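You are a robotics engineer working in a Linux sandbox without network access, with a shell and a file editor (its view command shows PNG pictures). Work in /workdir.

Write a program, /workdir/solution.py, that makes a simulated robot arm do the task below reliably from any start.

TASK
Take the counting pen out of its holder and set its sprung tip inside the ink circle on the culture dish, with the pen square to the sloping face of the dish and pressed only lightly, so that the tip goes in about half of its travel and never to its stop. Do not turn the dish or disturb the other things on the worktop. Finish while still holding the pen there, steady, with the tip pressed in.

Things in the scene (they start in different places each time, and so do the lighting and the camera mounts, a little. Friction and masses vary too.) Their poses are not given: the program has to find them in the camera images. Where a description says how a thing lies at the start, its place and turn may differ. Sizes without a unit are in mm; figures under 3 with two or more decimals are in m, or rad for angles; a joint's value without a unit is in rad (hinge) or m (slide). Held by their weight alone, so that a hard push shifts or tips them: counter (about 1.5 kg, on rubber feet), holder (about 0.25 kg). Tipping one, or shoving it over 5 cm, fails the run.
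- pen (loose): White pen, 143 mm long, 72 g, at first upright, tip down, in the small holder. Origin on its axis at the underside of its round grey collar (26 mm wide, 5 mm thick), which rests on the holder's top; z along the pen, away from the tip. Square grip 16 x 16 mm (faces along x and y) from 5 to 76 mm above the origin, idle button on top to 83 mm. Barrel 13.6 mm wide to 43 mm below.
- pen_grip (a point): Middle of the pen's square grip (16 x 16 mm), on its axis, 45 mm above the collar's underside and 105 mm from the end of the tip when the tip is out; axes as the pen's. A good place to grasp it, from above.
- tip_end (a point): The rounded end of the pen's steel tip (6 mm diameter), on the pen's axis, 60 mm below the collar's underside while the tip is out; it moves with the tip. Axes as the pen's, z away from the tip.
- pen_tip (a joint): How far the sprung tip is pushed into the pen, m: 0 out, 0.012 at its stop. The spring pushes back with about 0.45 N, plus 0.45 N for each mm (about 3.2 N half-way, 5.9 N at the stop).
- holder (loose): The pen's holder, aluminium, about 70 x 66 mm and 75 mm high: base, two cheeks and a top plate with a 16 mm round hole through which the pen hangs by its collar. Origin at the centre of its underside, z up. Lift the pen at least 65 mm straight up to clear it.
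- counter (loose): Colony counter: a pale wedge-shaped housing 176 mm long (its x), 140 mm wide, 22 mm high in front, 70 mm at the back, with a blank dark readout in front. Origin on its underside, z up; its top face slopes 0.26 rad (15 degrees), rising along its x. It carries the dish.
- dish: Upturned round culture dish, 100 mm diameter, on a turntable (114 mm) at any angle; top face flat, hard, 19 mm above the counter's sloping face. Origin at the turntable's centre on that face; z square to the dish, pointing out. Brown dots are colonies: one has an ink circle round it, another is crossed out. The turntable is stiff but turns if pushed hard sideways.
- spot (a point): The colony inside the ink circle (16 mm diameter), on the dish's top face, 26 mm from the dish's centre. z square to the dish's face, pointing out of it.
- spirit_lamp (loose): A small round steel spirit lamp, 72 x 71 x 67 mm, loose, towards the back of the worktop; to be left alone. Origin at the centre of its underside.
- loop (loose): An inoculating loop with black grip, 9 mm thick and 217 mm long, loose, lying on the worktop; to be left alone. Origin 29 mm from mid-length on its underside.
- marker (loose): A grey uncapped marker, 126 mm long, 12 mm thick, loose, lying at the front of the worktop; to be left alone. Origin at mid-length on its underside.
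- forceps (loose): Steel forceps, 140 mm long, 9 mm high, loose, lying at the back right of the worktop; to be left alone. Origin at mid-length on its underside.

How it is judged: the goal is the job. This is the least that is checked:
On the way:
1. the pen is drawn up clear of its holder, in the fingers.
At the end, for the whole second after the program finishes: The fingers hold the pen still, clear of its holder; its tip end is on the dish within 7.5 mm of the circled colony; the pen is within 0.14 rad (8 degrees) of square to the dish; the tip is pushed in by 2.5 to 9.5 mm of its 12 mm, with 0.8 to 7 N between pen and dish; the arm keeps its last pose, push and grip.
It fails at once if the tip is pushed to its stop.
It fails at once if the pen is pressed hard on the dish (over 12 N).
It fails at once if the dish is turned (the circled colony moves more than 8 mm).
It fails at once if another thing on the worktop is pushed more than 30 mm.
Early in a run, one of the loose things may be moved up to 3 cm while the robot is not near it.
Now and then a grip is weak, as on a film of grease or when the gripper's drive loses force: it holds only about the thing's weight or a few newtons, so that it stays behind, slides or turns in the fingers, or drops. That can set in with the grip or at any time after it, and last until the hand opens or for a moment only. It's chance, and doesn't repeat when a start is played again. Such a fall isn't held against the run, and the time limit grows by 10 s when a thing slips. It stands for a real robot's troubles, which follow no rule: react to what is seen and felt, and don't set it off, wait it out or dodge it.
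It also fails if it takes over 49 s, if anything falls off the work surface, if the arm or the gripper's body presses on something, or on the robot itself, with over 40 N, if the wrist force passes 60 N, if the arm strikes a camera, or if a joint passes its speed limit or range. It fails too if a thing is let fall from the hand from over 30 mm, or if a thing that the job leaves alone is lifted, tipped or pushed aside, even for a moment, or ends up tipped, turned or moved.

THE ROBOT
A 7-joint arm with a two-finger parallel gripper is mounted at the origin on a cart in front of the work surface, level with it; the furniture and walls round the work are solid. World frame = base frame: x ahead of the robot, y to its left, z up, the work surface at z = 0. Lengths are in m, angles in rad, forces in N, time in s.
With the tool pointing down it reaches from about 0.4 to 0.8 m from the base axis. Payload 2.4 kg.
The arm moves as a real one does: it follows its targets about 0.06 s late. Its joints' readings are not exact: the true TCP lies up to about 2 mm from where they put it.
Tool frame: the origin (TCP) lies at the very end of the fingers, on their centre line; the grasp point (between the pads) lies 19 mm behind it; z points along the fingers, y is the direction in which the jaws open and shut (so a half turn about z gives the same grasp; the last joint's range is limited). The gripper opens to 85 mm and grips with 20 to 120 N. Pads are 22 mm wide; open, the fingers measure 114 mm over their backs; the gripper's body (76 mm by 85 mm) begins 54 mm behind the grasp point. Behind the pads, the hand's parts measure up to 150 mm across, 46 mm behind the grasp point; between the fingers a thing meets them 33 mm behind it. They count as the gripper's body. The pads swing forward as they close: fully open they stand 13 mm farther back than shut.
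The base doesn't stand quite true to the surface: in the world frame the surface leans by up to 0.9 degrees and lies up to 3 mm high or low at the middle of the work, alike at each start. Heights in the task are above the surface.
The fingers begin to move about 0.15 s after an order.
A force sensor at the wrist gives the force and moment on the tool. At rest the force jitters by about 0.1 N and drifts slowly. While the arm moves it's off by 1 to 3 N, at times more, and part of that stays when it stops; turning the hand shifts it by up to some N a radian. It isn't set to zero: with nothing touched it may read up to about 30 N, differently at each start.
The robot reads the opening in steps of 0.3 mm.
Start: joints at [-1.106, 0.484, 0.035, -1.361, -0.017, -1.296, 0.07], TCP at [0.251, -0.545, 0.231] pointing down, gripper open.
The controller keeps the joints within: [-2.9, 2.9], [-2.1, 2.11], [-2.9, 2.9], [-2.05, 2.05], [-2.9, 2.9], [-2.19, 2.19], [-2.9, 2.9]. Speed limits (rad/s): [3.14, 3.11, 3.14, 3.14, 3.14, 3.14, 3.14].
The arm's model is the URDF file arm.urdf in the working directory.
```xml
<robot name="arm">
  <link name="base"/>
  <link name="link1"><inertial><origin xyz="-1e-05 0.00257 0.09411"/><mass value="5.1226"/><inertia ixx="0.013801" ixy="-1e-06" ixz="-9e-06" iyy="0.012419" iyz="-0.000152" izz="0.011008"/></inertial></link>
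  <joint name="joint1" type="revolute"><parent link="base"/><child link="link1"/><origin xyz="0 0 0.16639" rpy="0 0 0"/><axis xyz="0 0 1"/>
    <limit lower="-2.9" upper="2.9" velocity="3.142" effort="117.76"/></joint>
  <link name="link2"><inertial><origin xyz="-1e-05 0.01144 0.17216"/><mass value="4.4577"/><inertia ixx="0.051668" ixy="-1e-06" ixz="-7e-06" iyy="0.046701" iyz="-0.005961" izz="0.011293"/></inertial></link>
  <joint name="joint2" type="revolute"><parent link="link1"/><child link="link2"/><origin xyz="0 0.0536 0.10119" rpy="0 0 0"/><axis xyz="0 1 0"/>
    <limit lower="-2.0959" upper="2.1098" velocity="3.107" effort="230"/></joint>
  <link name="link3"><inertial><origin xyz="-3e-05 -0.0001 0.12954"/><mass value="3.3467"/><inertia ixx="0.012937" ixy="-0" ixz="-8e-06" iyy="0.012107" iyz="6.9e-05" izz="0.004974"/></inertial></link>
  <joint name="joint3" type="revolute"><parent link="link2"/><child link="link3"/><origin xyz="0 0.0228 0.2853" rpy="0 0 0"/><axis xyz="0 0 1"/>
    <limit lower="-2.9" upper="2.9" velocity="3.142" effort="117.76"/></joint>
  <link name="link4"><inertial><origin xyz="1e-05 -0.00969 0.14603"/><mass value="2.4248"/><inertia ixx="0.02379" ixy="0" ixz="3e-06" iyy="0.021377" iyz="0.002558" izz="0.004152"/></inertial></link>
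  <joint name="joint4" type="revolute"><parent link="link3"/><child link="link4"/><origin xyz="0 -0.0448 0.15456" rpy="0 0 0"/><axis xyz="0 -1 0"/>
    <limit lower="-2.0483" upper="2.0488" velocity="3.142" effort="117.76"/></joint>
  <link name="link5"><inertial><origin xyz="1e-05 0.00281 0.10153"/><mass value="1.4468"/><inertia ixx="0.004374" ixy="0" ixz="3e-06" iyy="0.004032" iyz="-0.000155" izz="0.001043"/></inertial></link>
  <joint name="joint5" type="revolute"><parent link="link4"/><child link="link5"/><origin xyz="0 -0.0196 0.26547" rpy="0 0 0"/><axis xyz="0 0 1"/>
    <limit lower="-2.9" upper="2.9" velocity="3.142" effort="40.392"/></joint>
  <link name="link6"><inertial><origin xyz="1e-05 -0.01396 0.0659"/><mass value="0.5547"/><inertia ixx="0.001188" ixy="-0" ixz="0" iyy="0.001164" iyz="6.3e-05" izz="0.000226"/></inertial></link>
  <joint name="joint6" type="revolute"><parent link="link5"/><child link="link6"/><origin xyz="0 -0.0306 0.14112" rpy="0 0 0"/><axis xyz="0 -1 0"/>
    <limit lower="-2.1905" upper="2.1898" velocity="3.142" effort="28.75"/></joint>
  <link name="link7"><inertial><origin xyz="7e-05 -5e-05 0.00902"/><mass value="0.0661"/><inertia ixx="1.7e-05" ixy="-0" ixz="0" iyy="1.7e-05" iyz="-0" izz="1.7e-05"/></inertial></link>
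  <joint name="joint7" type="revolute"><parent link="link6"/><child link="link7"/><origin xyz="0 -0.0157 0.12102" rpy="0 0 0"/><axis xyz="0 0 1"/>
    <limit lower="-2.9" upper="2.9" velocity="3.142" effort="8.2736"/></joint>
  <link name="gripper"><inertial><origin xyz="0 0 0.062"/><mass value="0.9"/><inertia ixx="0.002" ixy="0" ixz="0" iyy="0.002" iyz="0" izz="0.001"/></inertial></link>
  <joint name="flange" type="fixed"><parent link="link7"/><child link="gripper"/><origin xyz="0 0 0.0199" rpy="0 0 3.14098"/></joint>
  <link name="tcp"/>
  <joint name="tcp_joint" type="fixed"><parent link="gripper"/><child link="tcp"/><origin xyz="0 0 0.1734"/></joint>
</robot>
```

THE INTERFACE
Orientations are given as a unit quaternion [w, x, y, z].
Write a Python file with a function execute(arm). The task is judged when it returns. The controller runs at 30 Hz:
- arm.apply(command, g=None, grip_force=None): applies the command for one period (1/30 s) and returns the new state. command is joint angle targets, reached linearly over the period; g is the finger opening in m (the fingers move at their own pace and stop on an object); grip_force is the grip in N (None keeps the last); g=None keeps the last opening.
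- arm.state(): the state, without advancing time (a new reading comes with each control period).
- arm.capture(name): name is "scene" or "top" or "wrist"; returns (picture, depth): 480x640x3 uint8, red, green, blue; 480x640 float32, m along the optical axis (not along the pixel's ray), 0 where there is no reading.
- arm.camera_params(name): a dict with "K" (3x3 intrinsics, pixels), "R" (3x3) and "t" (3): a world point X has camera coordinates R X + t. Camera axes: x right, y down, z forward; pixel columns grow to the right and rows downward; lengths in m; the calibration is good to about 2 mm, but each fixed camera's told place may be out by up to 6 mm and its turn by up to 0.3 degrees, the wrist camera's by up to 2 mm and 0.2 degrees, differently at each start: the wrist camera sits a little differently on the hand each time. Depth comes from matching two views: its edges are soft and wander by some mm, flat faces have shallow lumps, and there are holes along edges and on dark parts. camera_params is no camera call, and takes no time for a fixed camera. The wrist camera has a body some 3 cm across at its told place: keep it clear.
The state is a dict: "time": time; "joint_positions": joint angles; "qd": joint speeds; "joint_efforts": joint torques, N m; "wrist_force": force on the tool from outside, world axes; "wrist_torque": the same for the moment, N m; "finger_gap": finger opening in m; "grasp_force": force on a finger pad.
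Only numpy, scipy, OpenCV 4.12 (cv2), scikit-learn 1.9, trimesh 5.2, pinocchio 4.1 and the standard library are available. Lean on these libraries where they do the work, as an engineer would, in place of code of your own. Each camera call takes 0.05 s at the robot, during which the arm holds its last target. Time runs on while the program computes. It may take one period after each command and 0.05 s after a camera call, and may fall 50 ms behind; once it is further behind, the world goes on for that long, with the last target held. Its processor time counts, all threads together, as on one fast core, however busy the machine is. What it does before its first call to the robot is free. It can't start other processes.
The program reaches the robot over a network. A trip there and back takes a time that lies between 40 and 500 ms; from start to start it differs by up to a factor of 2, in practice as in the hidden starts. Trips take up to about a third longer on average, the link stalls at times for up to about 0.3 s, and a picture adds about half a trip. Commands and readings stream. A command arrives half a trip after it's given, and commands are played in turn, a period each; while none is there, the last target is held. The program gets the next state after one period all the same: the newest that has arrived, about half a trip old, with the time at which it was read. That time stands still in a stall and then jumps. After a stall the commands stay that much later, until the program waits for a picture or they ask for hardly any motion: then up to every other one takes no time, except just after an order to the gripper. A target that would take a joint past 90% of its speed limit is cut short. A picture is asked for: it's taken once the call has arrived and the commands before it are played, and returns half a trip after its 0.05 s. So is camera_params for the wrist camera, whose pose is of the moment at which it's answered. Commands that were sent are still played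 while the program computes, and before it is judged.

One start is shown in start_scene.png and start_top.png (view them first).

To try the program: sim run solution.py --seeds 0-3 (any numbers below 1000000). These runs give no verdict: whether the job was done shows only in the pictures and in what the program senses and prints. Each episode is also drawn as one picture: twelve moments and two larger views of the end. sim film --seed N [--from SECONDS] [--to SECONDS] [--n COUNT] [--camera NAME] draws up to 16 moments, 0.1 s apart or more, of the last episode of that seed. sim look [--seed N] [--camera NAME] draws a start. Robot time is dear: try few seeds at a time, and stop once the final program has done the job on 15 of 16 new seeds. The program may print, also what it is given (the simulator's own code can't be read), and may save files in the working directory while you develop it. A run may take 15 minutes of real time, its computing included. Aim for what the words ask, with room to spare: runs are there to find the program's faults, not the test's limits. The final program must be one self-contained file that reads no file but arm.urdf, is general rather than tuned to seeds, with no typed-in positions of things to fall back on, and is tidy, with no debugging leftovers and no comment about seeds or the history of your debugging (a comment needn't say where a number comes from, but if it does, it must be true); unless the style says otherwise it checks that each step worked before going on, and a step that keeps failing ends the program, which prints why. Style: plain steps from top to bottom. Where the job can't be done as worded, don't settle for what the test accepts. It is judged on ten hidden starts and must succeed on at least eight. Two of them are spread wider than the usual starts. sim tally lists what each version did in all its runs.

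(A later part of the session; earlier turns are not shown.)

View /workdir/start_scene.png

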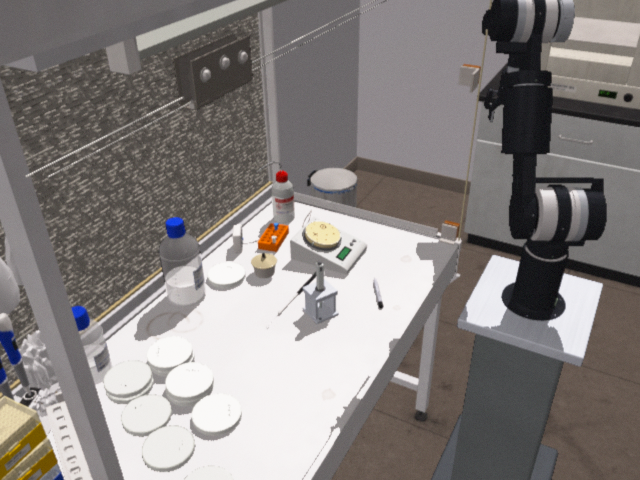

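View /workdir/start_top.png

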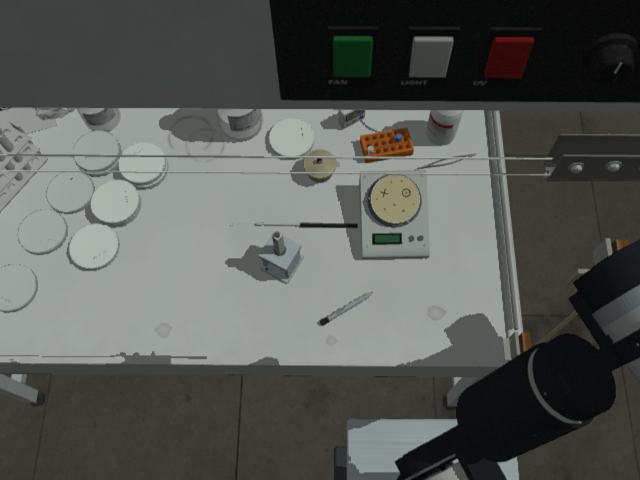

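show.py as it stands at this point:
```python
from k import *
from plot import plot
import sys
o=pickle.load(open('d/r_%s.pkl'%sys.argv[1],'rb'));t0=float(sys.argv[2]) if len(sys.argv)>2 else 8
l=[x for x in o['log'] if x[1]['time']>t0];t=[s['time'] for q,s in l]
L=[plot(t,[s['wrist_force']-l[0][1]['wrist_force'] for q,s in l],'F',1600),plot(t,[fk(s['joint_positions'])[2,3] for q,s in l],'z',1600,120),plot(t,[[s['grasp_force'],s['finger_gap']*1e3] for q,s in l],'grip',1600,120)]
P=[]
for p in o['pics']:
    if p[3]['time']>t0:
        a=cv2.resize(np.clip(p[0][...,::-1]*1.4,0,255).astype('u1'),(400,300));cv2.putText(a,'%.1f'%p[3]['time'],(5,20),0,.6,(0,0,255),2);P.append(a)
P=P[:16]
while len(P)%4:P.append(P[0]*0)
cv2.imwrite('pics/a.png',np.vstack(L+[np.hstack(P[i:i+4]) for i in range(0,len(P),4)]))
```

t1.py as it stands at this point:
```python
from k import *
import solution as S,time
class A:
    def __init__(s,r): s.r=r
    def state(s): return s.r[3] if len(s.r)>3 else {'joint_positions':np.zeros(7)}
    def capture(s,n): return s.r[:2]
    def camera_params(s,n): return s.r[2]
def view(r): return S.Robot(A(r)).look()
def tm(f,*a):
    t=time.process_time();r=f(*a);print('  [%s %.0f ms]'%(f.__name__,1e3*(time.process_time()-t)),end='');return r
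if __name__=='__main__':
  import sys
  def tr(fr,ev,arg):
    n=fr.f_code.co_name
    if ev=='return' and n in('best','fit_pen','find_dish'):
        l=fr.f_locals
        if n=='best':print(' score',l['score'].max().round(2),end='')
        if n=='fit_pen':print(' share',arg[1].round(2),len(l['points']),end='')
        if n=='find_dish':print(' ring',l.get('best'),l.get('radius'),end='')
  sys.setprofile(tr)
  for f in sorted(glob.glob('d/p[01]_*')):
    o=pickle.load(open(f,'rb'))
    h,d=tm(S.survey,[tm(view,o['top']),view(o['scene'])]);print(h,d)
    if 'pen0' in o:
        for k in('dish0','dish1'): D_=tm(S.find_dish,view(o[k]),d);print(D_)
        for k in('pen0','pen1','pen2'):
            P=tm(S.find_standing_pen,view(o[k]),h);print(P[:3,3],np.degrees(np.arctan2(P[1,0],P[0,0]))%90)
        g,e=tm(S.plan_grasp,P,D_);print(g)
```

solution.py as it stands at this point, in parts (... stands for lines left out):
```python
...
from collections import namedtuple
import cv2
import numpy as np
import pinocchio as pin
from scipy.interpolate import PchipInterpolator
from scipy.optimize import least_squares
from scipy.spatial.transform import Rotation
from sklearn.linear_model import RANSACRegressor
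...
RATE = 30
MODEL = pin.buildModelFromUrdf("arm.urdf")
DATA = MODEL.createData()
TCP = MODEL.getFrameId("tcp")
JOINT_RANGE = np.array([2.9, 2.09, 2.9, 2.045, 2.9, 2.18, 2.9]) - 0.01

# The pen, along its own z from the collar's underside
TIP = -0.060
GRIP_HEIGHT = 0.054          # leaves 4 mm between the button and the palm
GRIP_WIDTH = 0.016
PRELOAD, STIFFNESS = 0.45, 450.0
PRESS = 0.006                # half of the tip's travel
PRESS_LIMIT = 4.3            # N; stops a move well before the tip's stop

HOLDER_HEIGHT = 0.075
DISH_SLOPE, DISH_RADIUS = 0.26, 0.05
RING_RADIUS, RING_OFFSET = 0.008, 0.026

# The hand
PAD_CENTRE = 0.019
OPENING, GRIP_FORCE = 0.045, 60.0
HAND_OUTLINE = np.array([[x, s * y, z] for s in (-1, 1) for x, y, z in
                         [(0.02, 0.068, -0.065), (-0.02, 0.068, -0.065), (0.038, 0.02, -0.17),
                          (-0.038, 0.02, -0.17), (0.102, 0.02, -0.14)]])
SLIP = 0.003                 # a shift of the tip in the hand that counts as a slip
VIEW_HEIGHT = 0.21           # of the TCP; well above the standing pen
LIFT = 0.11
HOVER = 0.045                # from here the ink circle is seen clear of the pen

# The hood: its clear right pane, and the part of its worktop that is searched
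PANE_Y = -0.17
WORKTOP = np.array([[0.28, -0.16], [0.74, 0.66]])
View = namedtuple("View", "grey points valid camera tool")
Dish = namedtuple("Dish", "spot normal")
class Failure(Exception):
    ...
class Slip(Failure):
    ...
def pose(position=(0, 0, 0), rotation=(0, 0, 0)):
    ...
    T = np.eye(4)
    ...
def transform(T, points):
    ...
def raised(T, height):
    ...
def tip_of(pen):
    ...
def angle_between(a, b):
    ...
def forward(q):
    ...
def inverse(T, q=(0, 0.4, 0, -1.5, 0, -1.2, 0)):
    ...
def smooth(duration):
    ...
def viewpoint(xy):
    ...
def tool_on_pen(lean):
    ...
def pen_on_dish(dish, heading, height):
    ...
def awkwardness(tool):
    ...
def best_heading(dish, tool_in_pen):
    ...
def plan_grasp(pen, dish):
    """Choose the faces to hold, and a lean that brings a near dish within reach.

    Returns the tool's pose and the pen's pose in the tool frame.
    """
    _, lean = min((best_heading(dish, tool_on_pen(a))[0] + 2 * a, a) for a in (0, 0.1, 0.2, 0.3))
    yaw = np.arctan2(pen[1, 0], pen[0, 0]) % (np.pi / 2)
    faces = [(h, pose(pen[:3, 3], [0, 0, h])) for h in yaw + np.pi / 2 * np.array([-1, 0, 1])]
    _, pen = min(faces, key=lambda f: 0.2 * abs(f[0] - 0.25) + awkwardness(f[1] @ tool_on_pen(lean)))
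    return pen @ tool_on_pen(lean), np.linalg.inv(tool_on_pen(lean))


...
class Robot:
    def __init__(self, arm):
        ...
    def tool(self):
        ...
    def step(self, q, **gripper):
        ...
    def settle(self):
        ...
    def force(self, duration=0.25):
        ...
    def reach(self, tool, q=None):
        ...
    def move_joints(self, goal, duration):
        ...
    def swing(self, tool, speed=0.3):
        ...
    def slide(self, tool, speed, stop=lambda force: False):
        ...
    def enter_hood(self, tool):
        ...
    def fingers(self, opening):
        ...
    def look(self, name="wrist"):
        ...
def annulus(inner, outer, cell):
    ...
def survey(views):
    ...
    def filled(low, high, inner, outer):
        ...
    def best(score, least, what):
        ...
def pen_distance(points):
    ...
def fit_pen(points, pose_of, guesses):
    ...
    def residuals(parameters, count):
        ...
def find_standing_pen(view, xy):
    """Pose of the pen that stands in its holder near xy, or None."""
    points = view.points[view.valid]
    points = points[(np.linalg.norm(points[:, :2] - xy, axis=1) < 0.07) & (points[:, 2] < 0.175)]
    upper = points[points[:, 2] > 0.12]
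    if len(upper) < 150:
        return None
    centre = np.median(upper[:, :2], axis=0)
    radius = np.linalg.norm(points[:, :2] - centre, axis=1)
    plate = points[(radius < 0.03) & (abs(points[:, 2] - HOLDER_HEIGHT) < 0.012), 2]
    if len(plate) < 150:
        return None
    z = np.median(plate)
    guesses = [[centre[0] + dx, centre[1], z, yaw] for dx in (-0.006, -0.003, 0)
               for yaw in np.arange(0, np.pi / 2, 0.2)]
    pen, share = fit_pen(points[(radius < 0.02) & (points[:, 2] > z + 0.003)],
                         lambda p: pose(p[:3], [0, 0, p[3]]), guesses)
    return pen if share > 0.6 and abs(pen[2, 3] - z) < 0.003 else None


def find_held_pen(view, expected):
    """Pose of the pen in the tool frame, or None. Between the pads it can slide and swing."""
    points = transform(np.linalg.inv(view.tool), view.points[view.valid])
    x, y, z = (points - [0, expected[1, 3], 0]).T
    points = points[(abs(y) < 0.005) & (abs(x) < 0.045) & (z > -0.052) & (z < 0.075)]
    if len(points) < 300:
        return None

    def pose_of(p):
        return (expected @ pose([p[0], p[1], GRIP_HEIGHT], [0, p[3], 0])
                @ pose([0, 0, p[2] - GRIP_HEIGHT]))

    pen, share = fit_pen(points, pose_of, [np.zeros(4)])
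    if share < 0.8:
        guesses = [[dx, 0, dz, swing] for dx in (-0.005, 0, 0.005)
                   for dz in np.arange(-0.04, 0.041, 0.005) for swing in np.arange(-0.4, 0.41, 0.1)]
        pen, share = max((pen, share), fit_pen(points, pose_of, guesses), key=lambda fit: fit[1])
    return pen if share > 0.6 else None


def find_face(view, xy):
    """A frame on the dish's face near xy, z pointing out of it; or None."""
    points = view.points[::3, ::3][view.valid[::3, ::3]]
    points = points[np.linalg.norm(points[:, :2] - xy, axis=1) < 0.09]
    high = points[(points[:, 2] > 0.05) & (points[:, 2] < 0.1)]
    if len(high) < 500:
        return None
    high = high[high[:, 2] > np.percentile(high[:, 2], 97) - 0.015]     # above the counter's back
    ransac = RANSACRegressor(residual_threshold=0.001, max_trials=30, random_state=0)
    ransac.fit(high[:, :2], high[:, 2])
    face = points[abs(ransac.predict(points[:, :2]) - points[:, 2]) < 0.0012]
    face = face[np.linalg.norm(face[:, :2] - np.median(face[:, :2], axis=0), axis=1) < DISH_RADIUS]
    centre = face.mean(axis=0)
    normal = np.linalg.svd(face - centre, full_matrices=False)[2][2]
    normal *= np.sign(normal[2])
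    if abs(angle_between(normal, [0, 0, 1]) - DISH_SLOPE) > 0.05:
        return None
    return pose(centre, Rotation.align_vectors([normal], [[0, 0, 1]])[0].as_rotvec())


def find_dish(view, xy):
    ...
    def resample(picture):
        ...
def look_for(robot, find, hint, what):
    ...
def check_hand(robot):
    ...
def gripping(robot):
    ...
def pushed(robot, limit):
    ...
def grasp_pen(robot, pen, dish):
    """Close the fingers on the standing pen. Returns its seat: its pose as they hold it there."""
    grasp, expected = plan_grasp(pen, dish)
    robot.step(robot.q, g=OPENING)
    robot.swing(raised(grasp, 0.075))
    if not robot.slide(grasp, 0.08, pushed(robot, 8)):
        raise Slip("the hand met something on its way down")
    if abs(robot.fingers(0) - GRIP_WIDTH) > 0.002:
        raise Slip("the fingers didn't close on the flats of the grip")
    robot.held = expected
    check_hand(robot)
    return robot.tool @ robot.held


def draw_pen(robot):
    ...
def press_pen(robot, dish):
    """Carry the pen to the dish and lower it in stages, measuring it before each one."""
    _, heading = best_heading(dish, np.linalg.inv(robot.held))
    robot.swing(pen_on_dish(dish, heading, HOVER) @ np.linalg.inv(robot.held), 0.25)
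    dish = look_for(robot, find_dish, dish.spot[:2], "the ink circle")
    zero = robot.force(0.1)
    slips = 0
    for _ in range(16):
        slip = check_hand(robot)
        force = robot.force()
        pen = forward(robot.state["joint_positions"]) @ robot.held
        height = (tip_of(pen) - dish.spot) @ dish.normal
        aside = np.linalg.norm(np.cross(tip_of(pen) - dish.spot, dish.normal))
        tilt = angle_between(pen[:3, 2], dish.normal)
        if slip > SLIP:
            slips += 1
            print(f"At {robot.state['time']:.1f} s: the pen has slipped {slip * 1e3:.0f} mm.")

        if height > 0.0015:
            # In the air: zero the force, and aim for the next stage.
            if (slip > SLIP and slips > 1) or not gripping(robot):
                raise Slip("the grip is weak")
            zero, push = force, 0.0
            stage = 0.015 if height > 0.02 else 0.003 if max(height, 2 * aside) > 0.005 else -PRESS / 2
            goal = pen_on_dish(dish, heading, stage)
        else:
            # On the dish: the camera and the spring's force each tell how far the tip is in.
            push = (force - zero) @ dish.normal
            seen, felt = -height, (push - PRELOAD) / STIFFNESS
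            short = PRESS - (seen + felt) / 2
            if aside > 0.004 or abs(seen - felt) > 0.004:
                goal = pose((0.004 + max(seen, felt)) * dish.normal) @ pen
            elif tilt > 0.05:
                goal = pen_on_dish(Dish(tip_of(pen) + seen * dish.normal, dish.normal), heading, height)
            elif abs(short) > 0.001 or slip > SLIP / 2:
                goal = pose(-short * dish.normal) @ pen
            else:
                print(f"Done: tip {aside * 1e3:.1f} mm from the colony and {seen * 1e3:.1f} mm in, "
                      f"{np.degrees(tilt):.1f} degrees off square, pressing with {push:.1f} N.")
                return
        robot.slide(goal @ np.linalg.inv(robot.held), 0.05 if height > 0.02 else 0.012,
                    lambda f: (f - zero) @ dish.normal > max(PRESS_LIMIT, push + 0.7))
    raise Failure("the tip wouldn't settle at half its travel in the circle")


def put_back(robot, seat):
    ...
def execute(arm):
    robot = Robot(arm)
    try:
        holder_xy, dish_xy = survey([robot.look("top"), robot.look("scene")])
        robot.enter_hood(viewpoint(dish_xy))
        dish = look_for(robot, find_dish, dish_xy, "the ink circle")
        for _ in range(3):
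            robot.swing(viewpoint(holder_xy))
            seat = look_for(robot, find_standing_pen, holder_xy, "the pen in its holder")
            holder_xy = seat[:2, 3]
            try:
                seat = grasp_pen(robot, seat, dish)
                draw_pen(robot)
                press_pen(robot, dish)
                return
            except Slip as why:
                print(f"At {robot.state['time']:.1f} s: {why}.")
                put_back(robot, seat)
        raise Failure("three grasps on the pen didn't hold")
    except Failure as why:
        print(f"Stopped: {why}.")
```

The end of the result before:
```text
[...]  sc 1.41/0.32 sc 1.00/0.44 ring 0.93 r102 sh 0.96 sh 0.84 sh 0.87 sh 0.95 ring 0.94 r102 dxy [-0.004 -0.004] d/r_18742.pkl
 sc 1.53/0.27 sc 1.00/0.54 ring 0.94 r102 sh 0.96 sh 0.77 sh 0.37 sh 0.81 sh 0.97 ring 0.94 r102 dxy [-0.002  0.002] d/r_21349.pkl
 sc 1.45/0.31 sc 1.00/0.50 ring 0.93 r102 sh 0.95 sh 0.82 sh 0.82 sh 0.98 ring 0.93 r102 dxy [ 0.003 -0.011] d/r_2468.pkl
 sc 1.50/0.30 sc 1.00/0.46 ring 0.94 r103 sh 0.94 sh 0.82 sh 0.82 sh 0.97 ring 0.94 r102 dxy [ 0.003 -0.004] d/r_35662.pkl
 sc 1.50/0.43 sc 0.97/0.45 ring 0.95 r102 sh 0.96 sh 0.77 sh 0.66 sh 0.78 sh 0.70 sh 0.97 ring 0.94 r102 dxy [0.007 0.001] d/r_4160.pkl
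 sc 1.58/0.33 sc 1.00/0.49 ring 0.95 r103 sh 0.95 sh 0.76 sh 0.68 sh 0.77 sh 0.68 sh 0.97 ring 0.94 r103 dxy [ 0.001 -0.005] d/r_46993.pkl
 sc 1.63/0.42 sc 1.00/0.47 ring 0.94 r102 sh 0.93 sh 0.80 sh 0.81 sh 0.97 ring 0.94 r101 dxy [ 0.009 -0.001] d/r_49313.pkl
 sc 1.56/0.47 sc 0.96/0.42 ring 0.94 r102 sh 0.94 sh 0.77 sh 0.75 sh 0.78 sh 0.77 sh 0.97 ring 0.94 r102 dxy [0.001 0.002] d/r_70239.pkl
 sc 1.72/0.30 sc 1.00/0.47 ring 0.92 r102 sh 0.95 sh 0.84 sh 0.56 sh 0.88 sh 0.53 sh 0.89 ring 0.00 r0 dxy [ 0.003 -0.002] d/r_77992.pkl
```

```bash
cd /workdir; python show.py 21349 18; cat > t3.py <<'E'
from t1 import *
rng=np.random.default_rng(0);res=[]
for f in sorted(glob.glob('d/r_*')):
    P=pickle.load(open(f,'rb'))['pics'];V=[view(p) for p in P[:9]]
    h,d=S.survey(V[:2]);D_=S.find_dish(V[2],d);pen=S.find_standing_pen(V[3],h);g,e=S.plan_grasp(pen,D_)
    for v in V[4:8]:
        ref=S.find_held_pen(v,e)
        if ref is None: print('none',f);continue
        for k in range(4):
            G=S.GRIP_HEIGHT
            w=ref@S.pose([rng.uniform(-.004,.004),0,G],[0,rng.uniform(-.3,.3)*(k%2),0])@S.pose([0,0,rng.uniform(-.035,.035)-G])
            t=time.process_time();r=S.find_held_pen(v,w);t=time.process_time()-t
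            res.append((9 if r is None else np.linalg.norm(S.tip_of(r)-S.tip_of(ref)),t))
res=np.array(res);print(len(res),'none',(res[:,0]==9).sum(),'bad',((res[:,0]>.001)&(res[:,0]<9)).sum(),np.sort(res[:,0])[-12:],res[:,1].mean())
E
python t3.py
```

View /workdir/pics/a.png

```text
160 none 11 bad 8 [0.0169 9.     9.     9.     9.     9.     9.     9.     9.     9.     9.     9.    ] 0.3329871773937502
```

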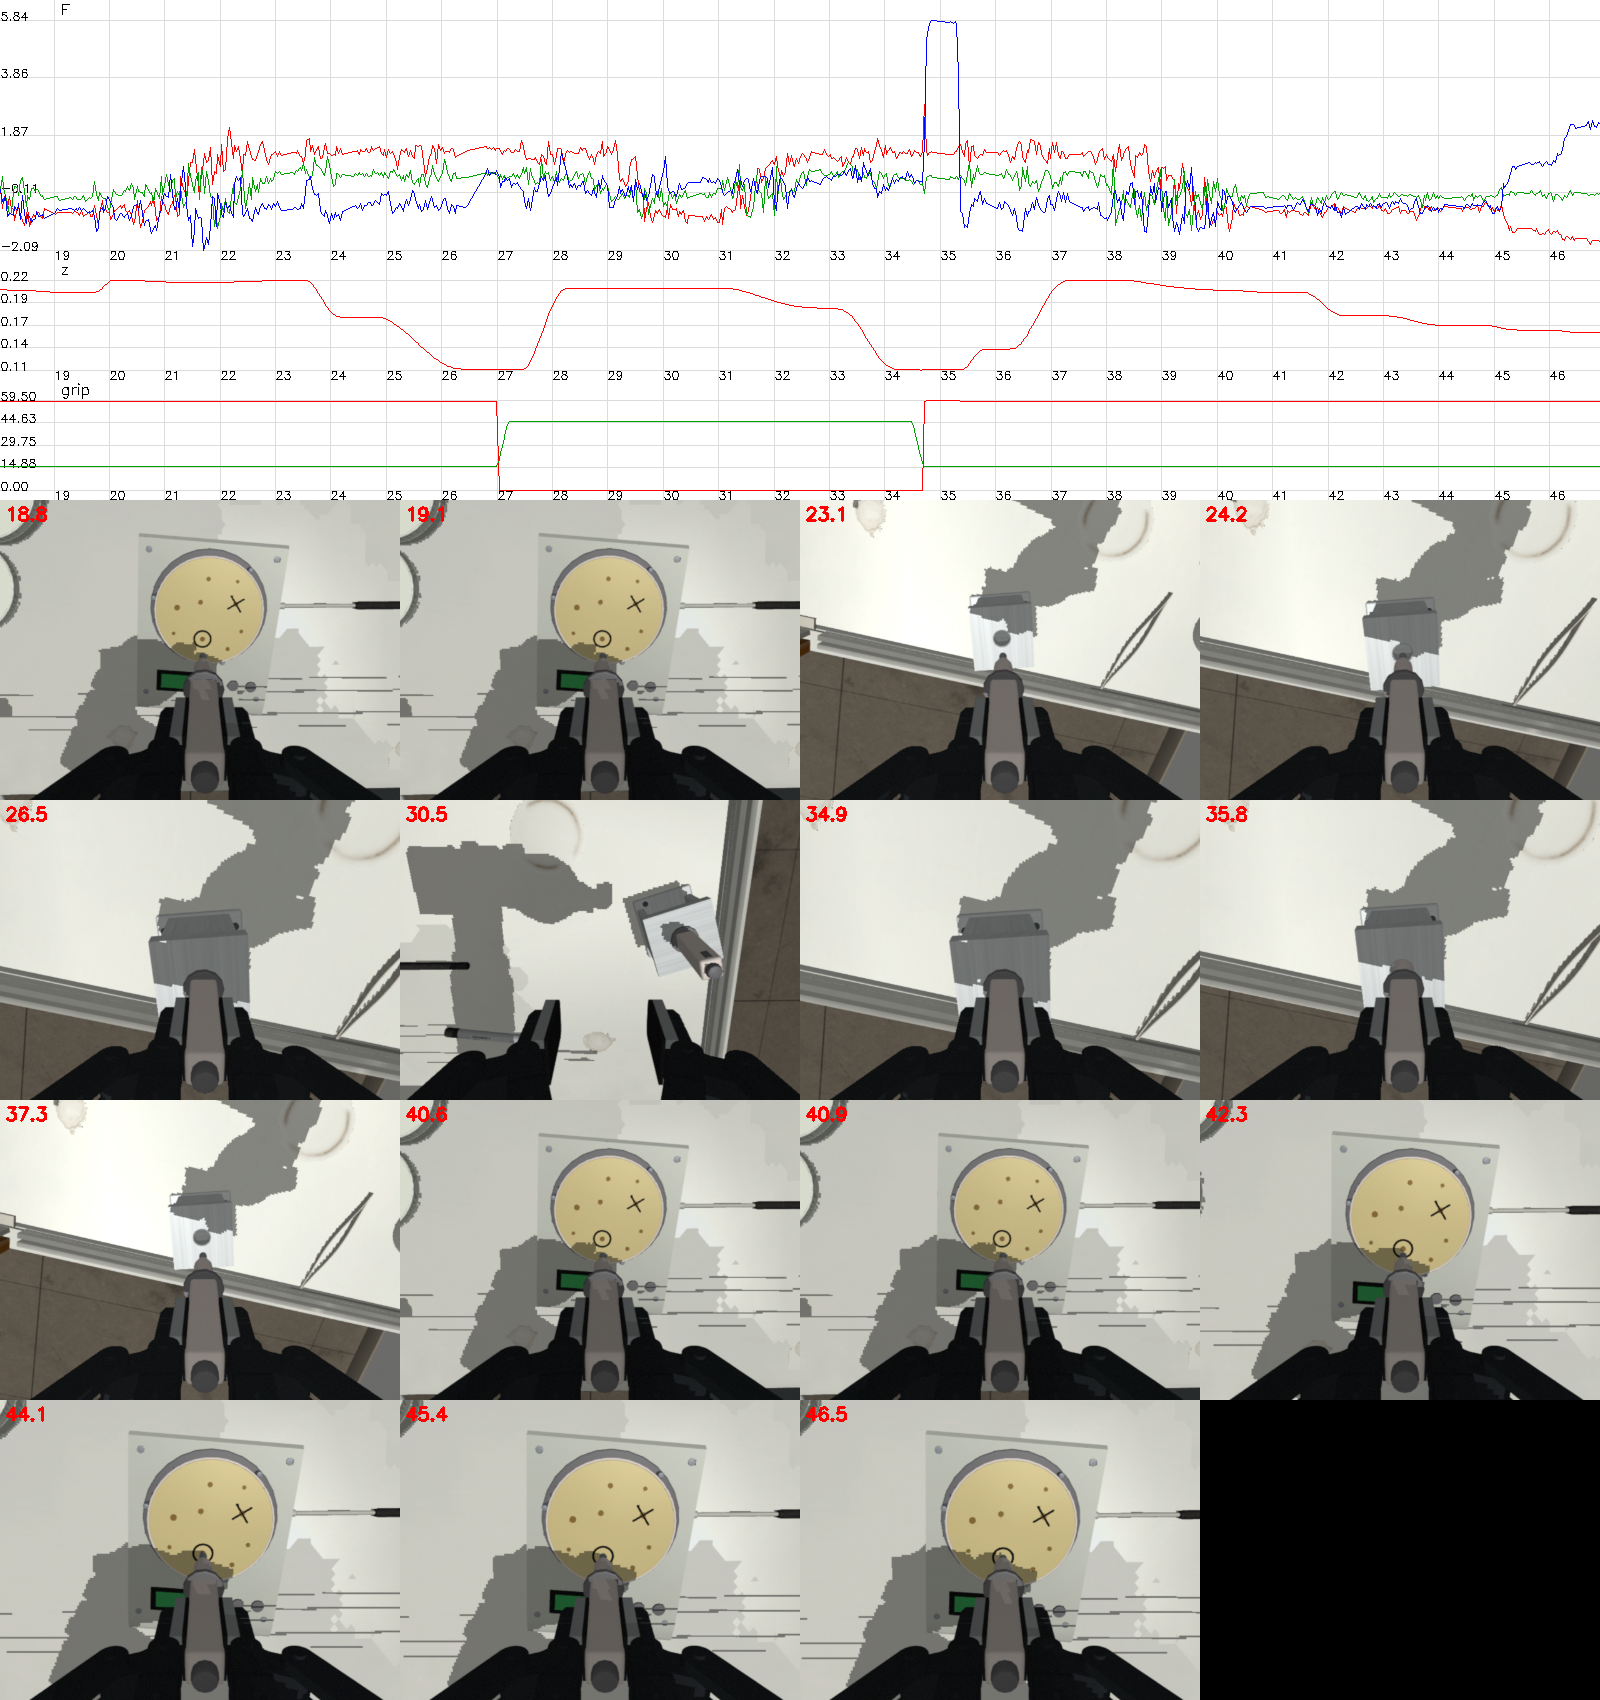

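```bash
cd /workdir; python - <<'E'
s=open('solution.py').read()
def rep(a,b):
    global s
    assert s.count(a)==1,a
    s=s.replace(a,b)
a=s.index('def find_held_pen');b=s.index('def find_face')
s=s[:a]+'''def find_held_pen(view, before):
    """Pose of the pen in the tool frame, or None. Between the pads it can slide and swing."""
    points = view.points[view.valid & (view.points[..., 2] > HOLDER_HEIGHT + 0.005)]
    points = transform(np.linalg.inv(view.tool), points)
    x, y, z = points.T
    points = points[(abs(y - before[1, 3]) < 0.005) & (abs(x) < 0.045) & (z > -0.055) & (z < 0.075)]
    if len(points) < 300:
        return None

    # The flat that faces the camera gives the pen's axis; its place along that is searched for.
    flat = RANSACRegressor(residual_threshold=0.0007, max_trials=30, random_state=0)
    line = flat.fit(points[::4, 2:], points[::4, 0]).estimator_
    axis = (pose([line.intercept_, before[1, 3], 0], [0, np.arctan(line.coef_[0]), 0])
            @ pose([-GRIP_WIDTH / 2, 0, 0], [np.pi, 0, 0]))
    guesses = [[0, 0, -along, 0] for along in np.arange(0.02, 0.085, 0.0015)]
    pen, share = fit_pen(points, lambda p: axis @ pose(rotation=[0, p[3], 0]) @ pose(p[:3]), guesses)
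    return pen if share > 0.6 else None


'''+s[b:]
rep('''    guesses = [[centre[0] + dx, centre[1], z, yaw] for dx in (-0.006, -0.003, 0)
               for yaw in np.arange(0, np.pi / 2, 0.2)]
''','''    guesses = [[*(centre - back * view.tool[:2, 0]), z, yaw] for back in (0, 0.003, 0.006)
               for yaw in np.arange(0, np.pi / 2, 0.2)]
''')
rep('''            robot.swing(viewpoint(holder_xy))
''','''            if np.linalg.norm(robot.tool[:2, 3] - holder_xy) > 0.02:
                robot.swing(viewpoint(holder_xy))
''')
rep('''        robot.slide(goal @ np.linalg.inv(robot.held), 0.05 if height > 0.02 else 0.012,
''','''        robot.slide(goal @ np.linalg.inv(robot.held), np.clip(1.5 * height, 0.012, 0.05),
''')
open('solution.py','w').write(s)
E
cat > t3.py <<'E'
from t1 import *
import sys
sh=[]
def tr(fr,ev,arg):
    if ev=='return' and fr.f_code.co_name=='fit_pen': sh.append(arg[1])
sys.setprofile(tr)
for f in sorted(glob.glob('d/r_*')):
    P=pickle.load(open(f,'rb'))['pics'];V=[view(p) for p in P]
    out=[]
    for p,v in zip(P[4:],V[4:]):
        if p[3]['finger_gap']>.02: continue
        t=time.process_time();r=S.find_held_pen(v,np.eye(4));t=time.process_time()-t
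        out.append('None' if r is None else '%.1f,%.1f(%.2f)'%(*(S.tip_of(r)[[0,2]]*1e3),sh[-1]))
    print(f,'%.2f'%t,*out)
E
python t3.py
```

```text
d/r_14206.pkl 0.05 -0.6,95.0(0.98) -0.9,95.0(0.97) -1.1,95.1(0.97) -1.4,95.0(0.97) -1.1,95.0(0.98) -0.9,95.0(0.98) -1.0,95.0(0.97) -1.0,95.0(0.98) -1.3,95.1(0.98)
d/r_18742.pkl 0.04 34.4,89.5(0.95) 34.2,89.6(0.95) 34.2,89.6(0.95) 34.4,89.6(0.95) 34.3,90.0(0.96) 34.2,89.6(0.95) 34.2,90.0(0.95) 34.4,89.7(0.97) 34.2,89.6(0.96)
d/r_21349.pkl 0.04 -2.5,95.1(0.98) -2.4,95.2(0.98) -2.5,95.2(0.97) -2.9,95.6(0.98) -2.8,95.3(0.97) -2.5,95.1(0.97) -2.8,95.2(0.97) -2.3,95.3(0.98) -2.0,95.2(0.98) -2.2,95.3(0.98) -2.3,95.2(0.98) -2.3,95.6(0.97) -2.3,95.3(0.97) -2.2,95.3(0.97) -2.3,95.3(0.97) -2.3,95.3(0.98) -2.4,95.3(0.98)
d/r_2468.pkl 0.08 10.8,94.4(0.97) 10.6,94.4(0.97) 10.8,94.4(0.97) 11.0,94.3(0.97) 11.0,94.3(0.98) 11.4,94.2(0.98) 10.6,94.2(0.98) 10.8,94.3(0.98) 10.8,94.3(0.96)
d/r_35662.pkl 0.05 11.2,94.2(0.97) 10.6,94.2(0.97) 10.6,94.3(0.97) 10.9,94.1(0.97) 10.7,94.1(0.97) 10.8,94.2(0.97) 10.6,94.1(0.97) 10.8,94.2(0.97) 10.6,94.2(0.98)
d/r_4160.pkl 0.05 0.7,95.0(0.98) 0.7,95.2(0.97) 0.6,95.1(0.97) 0.9,95.1(0.98) 0.7,95.1(0.98) 0.8,95.2(0.98) 0.4,95.1(0.97) 0.1,95.2(0.97) 0.4,95.2(0.98)
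d/r_46993.pkl 0.04 -0.6,94.9(0.97) -0.6,94.9(0.97) -0.9,94.9(0.97) -0.8,95.0(0.97) -0.9,94.9(0.97) -0.7,94.9(0.97) -0.7,94.9(0.98) -0.9,95.2(0.98) -0.8,94.8(0.97)
d/r_49313.pkl 0.06 -0.2,95.4(0.98) -0.6,95.3(0.98) -0.3,95.2(0.97) -0.6,95.6(0.98) -0.7,95.4(0.97) -0.2,95.4(0.98) -0.5,95.6(0.97) -0.7,95.3(0.98) -0.5,95.4(0.97)
d/r_70239.pkl 0.05 0.0,95.0(0.97) -0.3,95.1(0.98) -0.3,95.1(0.97) -0.2,95.2(0.98) -0.4,95.1(0.98) -0.3,95.1(0.98) -0.2,95.1(0.98) -0.5,95.1(0.98) -0.5,95.1(0.97)
d/r_77992.pkl 0.06 33.4,89.9(0.95) 40.8,114.4(0.97) 40.9,114.4(0.96) 33.2,89.9(0.94) 33.1,89.9(0.95) 33.1,90.2(0.96) 33.3,90.0(0.96) 33.1,89.8(0.95) 33.2,89.8(0.96) 33.1,89.7(0.95) 33.0,89.8(0.95) 33.1,89.8(0.96)
```

```bash
cd /workdir; cat > inj3.py <<'E'

_check=check_hand; _n=[0]
def check_hand(robot):
    _n[0]+=1
    if _n[0]==WHEN:
        if WHEN==4:
            robot.step(robot.q,g=0.0165);robot.step(robot.q);robot.step(robot.q,g=0)
        else: robot.step(robot.q,g=0.0161)
        robot.force(0.6)
    s=_check(robot); print('%.1f'%robot.state['time'],(tip_of(robot.held)*1e3).round(1),'pitch %.3f'%robot.held[0,2],round(robot.state['grasp_force'],1),robot.state['finger_gap'].__round__(4),robot.state['wrist_force'].round(1)); return s
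E
(cat solution.py inj3.py rec.py; echo WHEN=4) > dev1.py; (cat solution.py inj3.py rec.py; echo WHEN=7) > dev2.py; sim run dev1.py --seeds 20; sim run dev2.py --seeds 11
```

```text
seed 20: ran (22.98 s, 0.12 s of it while the program computed)
  peaks (forces smoothed over 0.04 s; joint_speed as a share of its limit): {'wrist_N': 5.35, 'joint_speed': 0.53}
  printed:
    tag 70239
    11.3 [-0.4  0.3 95. ] pitch 0.005 59.1 0.0153 [ 4.6 -3.9  6.8]
    12.3 [-0.3  0.2 95. ] pitch 0.004 58.4 0.0153 [ 4.5 -3.4  0.4]
    13.8 [-0.2  0.6 95.1] pitch 0.004 58.4 0.0153 [ 4.5 -3.   0.6]
    16.6 [ -5.5  -0.2 113. ] pitch 0.003 59.5 0.0147 [ 3.8 -4.5 -0.4]
    At 16.8 s: the pen has slipped 19 mm.
    17.7 [ -5.4   0.2 113.1] pitch 0.006 59.5 0.0147 [ 3.6 -4.2 -0.5]
    19.0 [-5.600e+00  1.000e-01  1.131e+02] pitch 0.005 59.6 0.0147 [ 3.8 -4.1 -0.3]
    20.4 [ -5.3  -0.  113.1] pitch 0.003 59.8 0.0147 [ 3.2 -4.3  1.3]
    21.4 [-5.500e+00  1.000e-01  1.132e+02] pitch 0.004 60.0 0.0147 [ 2.9 -4.2  2.5]
    Done: tip 0.2 mm from the colony and 6.2 mm in, 0.1 degrees off square, pressing with 2.9 N.
seed 20 drawn, picture: /workdir/pics/film_25_20.png
1 run
seed 11: ran (22.32 s, 0.06 s of it while the program computed)
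  peaks (forces smoothed over 0.04 s; joint_speed as a share of its limit): {'wrist_N': 4.92, 'joint_speed': 0.53}
  printed:
    tag 49313
    11.1 [-0.3  0.8 95.4] pitch 0.001 58.7 0.0153 [-2.5  3.7  1.2]
    12.0 [-0.4  1.  95.4] pitch 0.002 58.4 0.0153 [-3.3  4.  -4.5]
    13.6 [-0.2  0.8 95.1] pitch 0.002 58.4 0.0153 [-3.5  4.1 -4.7]
    15.7 [-0.6  0.9 95.4] pitch 0.004 58.4 0.0153 [-4.3  3.8 -4.1]
    17.1 [-0.4  0.9 95.3] pitch 0.003 58.4 0.0153 [-4.4  3.6 -4.3]
    18.4 [-0.5  0.9 95.4] pitch 0.004 58.4 0.0153 [-4.1  3.6 -4.4]
    Stopped: the wrist camera doesn't show the pen between the fingers.
seed 11 drawn, picture: /workdir/pics/film_26_11.png
1 run
```

```bash
cd /workdir; python show.py 49313 17
```

View /workdir/pics/a.png

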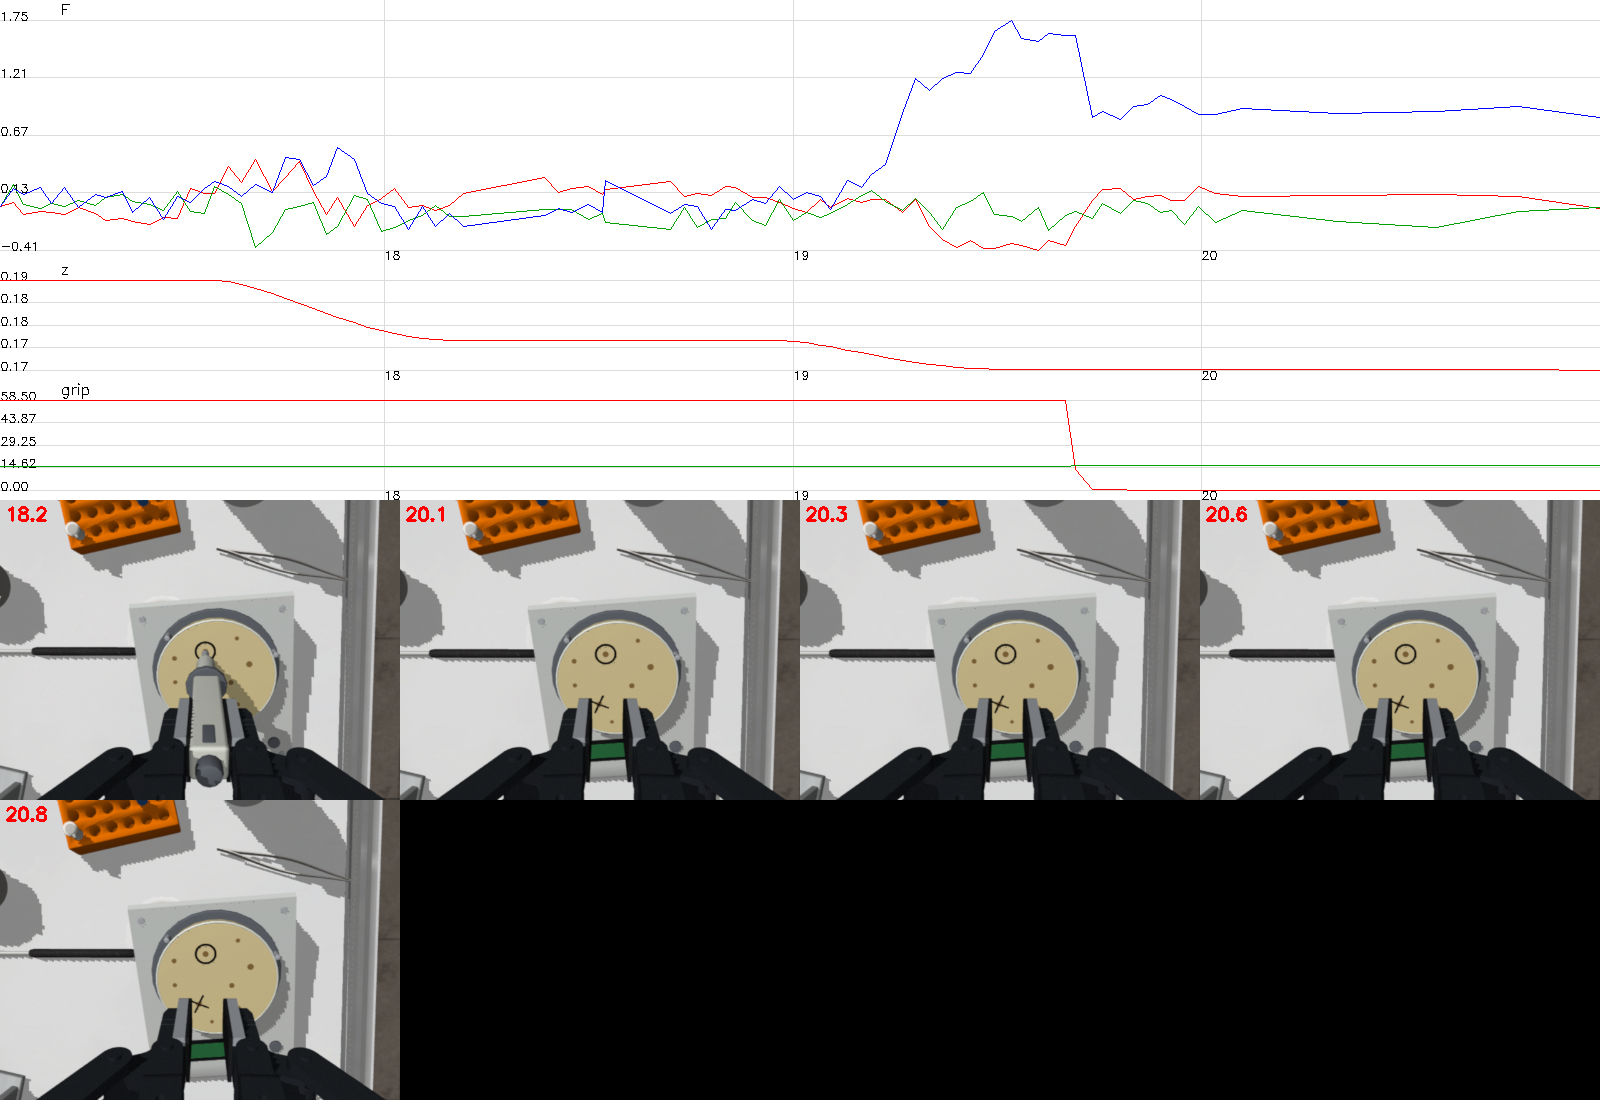

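```bash
cd /workdir; python - <<'E'
s=open('inj3.py').read()
s=s.replace("else: robot.step(robot.q,g=0.0161)","""else:
            g=0.0154
            for k in range(25):
                robot.step(robot.q,g=g);robot.force(0.4);f=robot.state['grasp_force'];print('g %.6f f %.2f'%(g,f),end=';')
                if f<0.9: break
                g+=max(2e-6,min(1e-4,(f-.7)*4e-6))""")
open('inj3.py','w').write(s)
E
(cat solution.py inj3.py rec.py; echo WHEN=7) > dev2.py; sim run dev2.py --seeds 11
```

```text
seed 11: ran (35.43 s, 0.12 s of it while the program computed)
  peaks (forces smoothed over 0.04 s; joint_speed as a share of its limit): {'wrist_N': 4.37, 'joint_speed': 0.53}
  printed:
    tag 49313
    11.3 [-0.2  0.8 95.2] pitch 0.002 58.8 0.0153 [-2.8  3.5  0.4]
    12.2 [-0.6  0.8 95.4] pitch 0.005 58.3 0.0153 [-3.3  4.  -4.6]
    13.8 [-0.4  0.8 95.3] pitch 0.003 58.3 0.0153 [-3.3  4.  -4.5]
    15.8 [-0.6  0.9 95.3] pitch 0.005 58.4 0.0153 [-4.3  3.7 -4.3]
    17.2 [-0.3  0.9 95.3] pitch 0.004 58.4 0.0153 [-4.5  3.7 -4.2]
    18.5 [-0.4  0.9 95.4] pitch 0.004 58.4 0.0153 [-4.5  3.5 -4.3]
    g 0.015400 f 36.00;g 0.015500 f 30.12;g 0.015600 f 24.06;g 0.015693 f 18.46;g 0.015764 f 14.21;g 0.015819 f 10.98;g 0.015860 f 8.53;g 0.015891 f 6.68;g 0.015915 f 5.23;g 0.015933 f 4.16;g 0.015947 f 3.33;g 0.015957 f 2.75;g 0.015966 f 2.38;g 0.015972 f 2.08;g 0.015978 f 1.88;g 0.015983 f 1.70;g 0.015987 f 1.57;g 0.015990 f 1.47;g 0.015993 f 1.39;g 0.015996 f 1.29;g 0.015998 f 1.23;g 0.016000 f 1.18;g 0.016002 f 1.13;g 0.016004 f 1.08;g 0.016006 f 1.04;31.2 [-0.4  0.7 95.1] pitch 0.004 1.0 0.0159 [-4.7  3.8 -2.6]
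    32.3 [-0.3  0.9 90. ] pitch -0.009 0.2 0.0159 [-4.4  3.5 -3.3]
    At 32.5 s: the pen has slipped 5 mm.
    Stopped: the wrist camera doesn't show the pen between the fingers.
seed 11 drawn, picture: /workdir/pics/film_27_11.png
1 run
```

```bash
cd /workdir; python show.py 49313 30.5
```

View /workdir/pics/a.png

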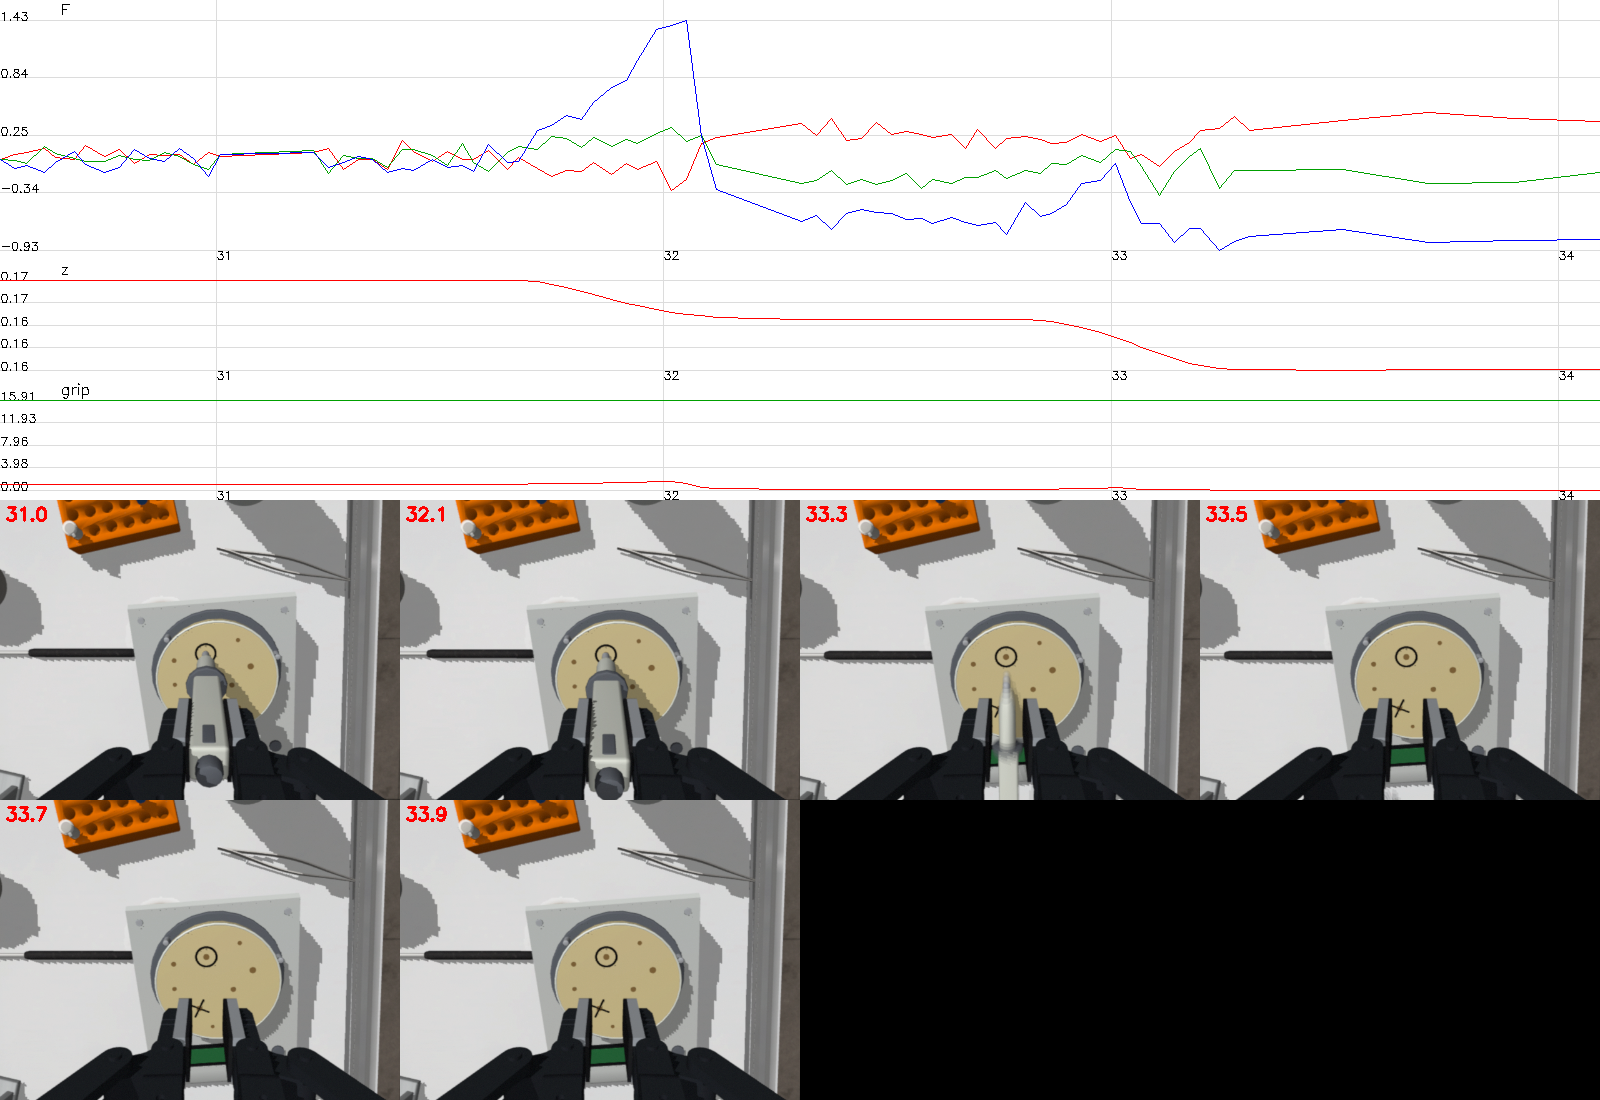

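```bash
cd /workdir; cat > inj4.py <<'E'

def draw_pen(robot):
    g=robot.tool; robot.fingers(0.018); z=robot.force()
    for k in range(400):
        robot.step(robot.reach(raised(g,-k*0.00006)))
        f=robot.state['wrist_force']-z
        if f[2]>1.5: print('contact after',g[2,3]-forward(robot.state['joint_positions'])[2,3],f,robot.held[2,3]); break
    robot.slide(g,0.03); raise Failure('test over')
E
cat solution.py inj4.py > dev1.py; sim run dev1.py --seeds 20
```

```text
seed 20: ran (27.8 s, 0.21 s of it while the program computed)
  peaks (forces smoothed over 0.04 s; joint_speed as a share of its limit): {'wrist_N': 5.28, 'joint_speed': 0.53}
  printed:
    Stopped: test over.
seed 20 drawn, picture: /workdir/pics/film_28_20.png
1 run
```

```bash
cd /workdir; python - <<'E'
s=open('solution.py').read()
def rep(a,b):
    global s
    assert s.count(a)==1,a
    s=s.replace(a,b)
rep("GRIP_HEIGHT = 0.054          # leaves 4 mm between the button and the palm\nGRIP_WIDTH = 0.016\n","GRIP_HEIGHT, GRIP_WIDTH = 0.045, 0.016\nWEIGHT = 0.7\n")
rep("SLIP = 0.003                 #","SLIP = 0.0015                #")
rep("VIEW_HEIGHT = 0.21 ","LAST_RETURN = 33.0           # s; after this there is no time to go back from the dish\nVIEW_HEIGHT = 0.21 ")
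rep("(z > -0.055) & (z < 0.075)","(z > -0.07) & (z < 0.055)")
rep("np.arange(0.02, 0.085, 0.0015)","np.arange(0.003, 0.085, 0.0015)")
rep("for a in (0, 0.1, 0.2, 0.3))","for a in np.linspace(0, 0.4, 5))")
rep("raised(grasp, 0.075)","raised(grasp, 0.08)")
rep('''            print(f"At {robot.state['time']:.1f} s: the pen has slipped {slip * 1e3:.0f} mm.")

''','''            print(f"At {robot.state['time']:.1f} s: the pen has slipped {slip * 1e3:.0f} mm.")
        keeps_slipping = slip > SLIP and slips > 1
        may_return = robot.state["time"] < LAST_RETURN

''')
rep("if (slip > SLIP and slips > 1) or not gripping(robot):","if may_return and (keeps_slipping or not gripping(robot)):")
rep('''            short = PRESS - (seen + felt) / 2
''','''            short = PRESS - (seen + felt) / 2
            # A grip too weak to carry the pen back is pressed on until the collar meets the pads.
            if may_return and keeps_slipping and push > 2.7 * WEIGHT:
                raise Slip("the grip gives way under the spring")
''')
rep("slip > SLIP / 2","slip > SLIP")
open('solution.py','w').write(s)
E
sim run solution.py --seeds 100-107 | grep -v drawn
```

```text
seed 100: ran (25.34 s, 0.28 s of it while the program computed)
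  peaks (forces smoothed over 0.04 s; joint_speed as a share of its limit): {'wrist_N': 4.69, 'joint_speed': 0.59}
  printed:
    Done: tip 0.4 mm from the colony and 6.2 mm in, 0.1 degrees off square, pressing with 3.1 N.
seed 101: ran (23.27 s, 0.28 s of it while the program computed)
  peaks (forces smoothed over 0.04 s; joint_speed as a share of its limit): {'wrist_N': 6.88, 'joint_speed': 0.53}
  printed:
    Done: tip 0.2 mm from the colony and 5.8 mm in, 0.0 degrees off square, pressing with 3.2 N.
seed 102: ran (22.56 s, 0.05 s of it while the program computed)
  peaks (forces smoothed over 0.04 s; joint_speed as a share of its limit): {'wrist_N': 7.37, 'joint_speed': 0.53}
  printed:
    Done: tip 0.1 mm from the colony and 6.5 mm in, 0.0 degrees off square, pressing with 3.1 N.
seed 103: ran (23.61 s, 0.38 s of it while the program computed)
  peaks (forces smoothed over 0.04 s; joint_speed as a share of its limit): {'wrist_N': 6.6, 'joint_speed': 0.53}
  printed:
    Done: tip 0.2 mm from the colony and 6.5 mm in, 0.0 degrees off square, pressing with 2.9 N.
seed 104: ran (22.53 s)
  peaks (forces smoothed over 0.04 s; joint_speed as a share of its limit): {'wrist_N': 5.85, 'joint_speed': 0.53}
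  printed:
    Done: tip 0.1 mm from the colony and 6.3 mm in, 0.1 degrees off square, pressing with 3.1 N.
seed 105: ran (25.36 s, 0.12 s of it while the program computed)
  peaks (forces smoothed over 0.04 s; joint_speed as a share of its limit): {'wrist_N': 4.29, 'joint_speed': 0.58}
  printed:
    Done: tip 0.1 mm from the colony and 6.0 mm in, 0.0 degrees off square, pressing with 3.0 N.
seed 106: ran (22.61 s, 0.05 s of it while the program computed)
  peaks (forces smoothed over 0.04 s; joint_speed as a share of its limit): {'wrist_N': 6.96, 'joint_speed': 0.53}
  printed:
    Done: tip 0.2 mm from the colony and 5.9 mm in, 0.1 degrees off square, pressing with 2.8 N.
seed 107: ran (22.32 s, 0.16 s of it while the program computed)
  peaks (forces smoothed over 0.04 s; joint_speed as a share of its limit): {'wrist_N': 6.75, 'joint_speed': 0.53}
  printed:
    Done: tip 0.5 mm from the colony and 6.0 mm in, 0.0 degrees off square, pressing with 3.3 N.
8 run
```

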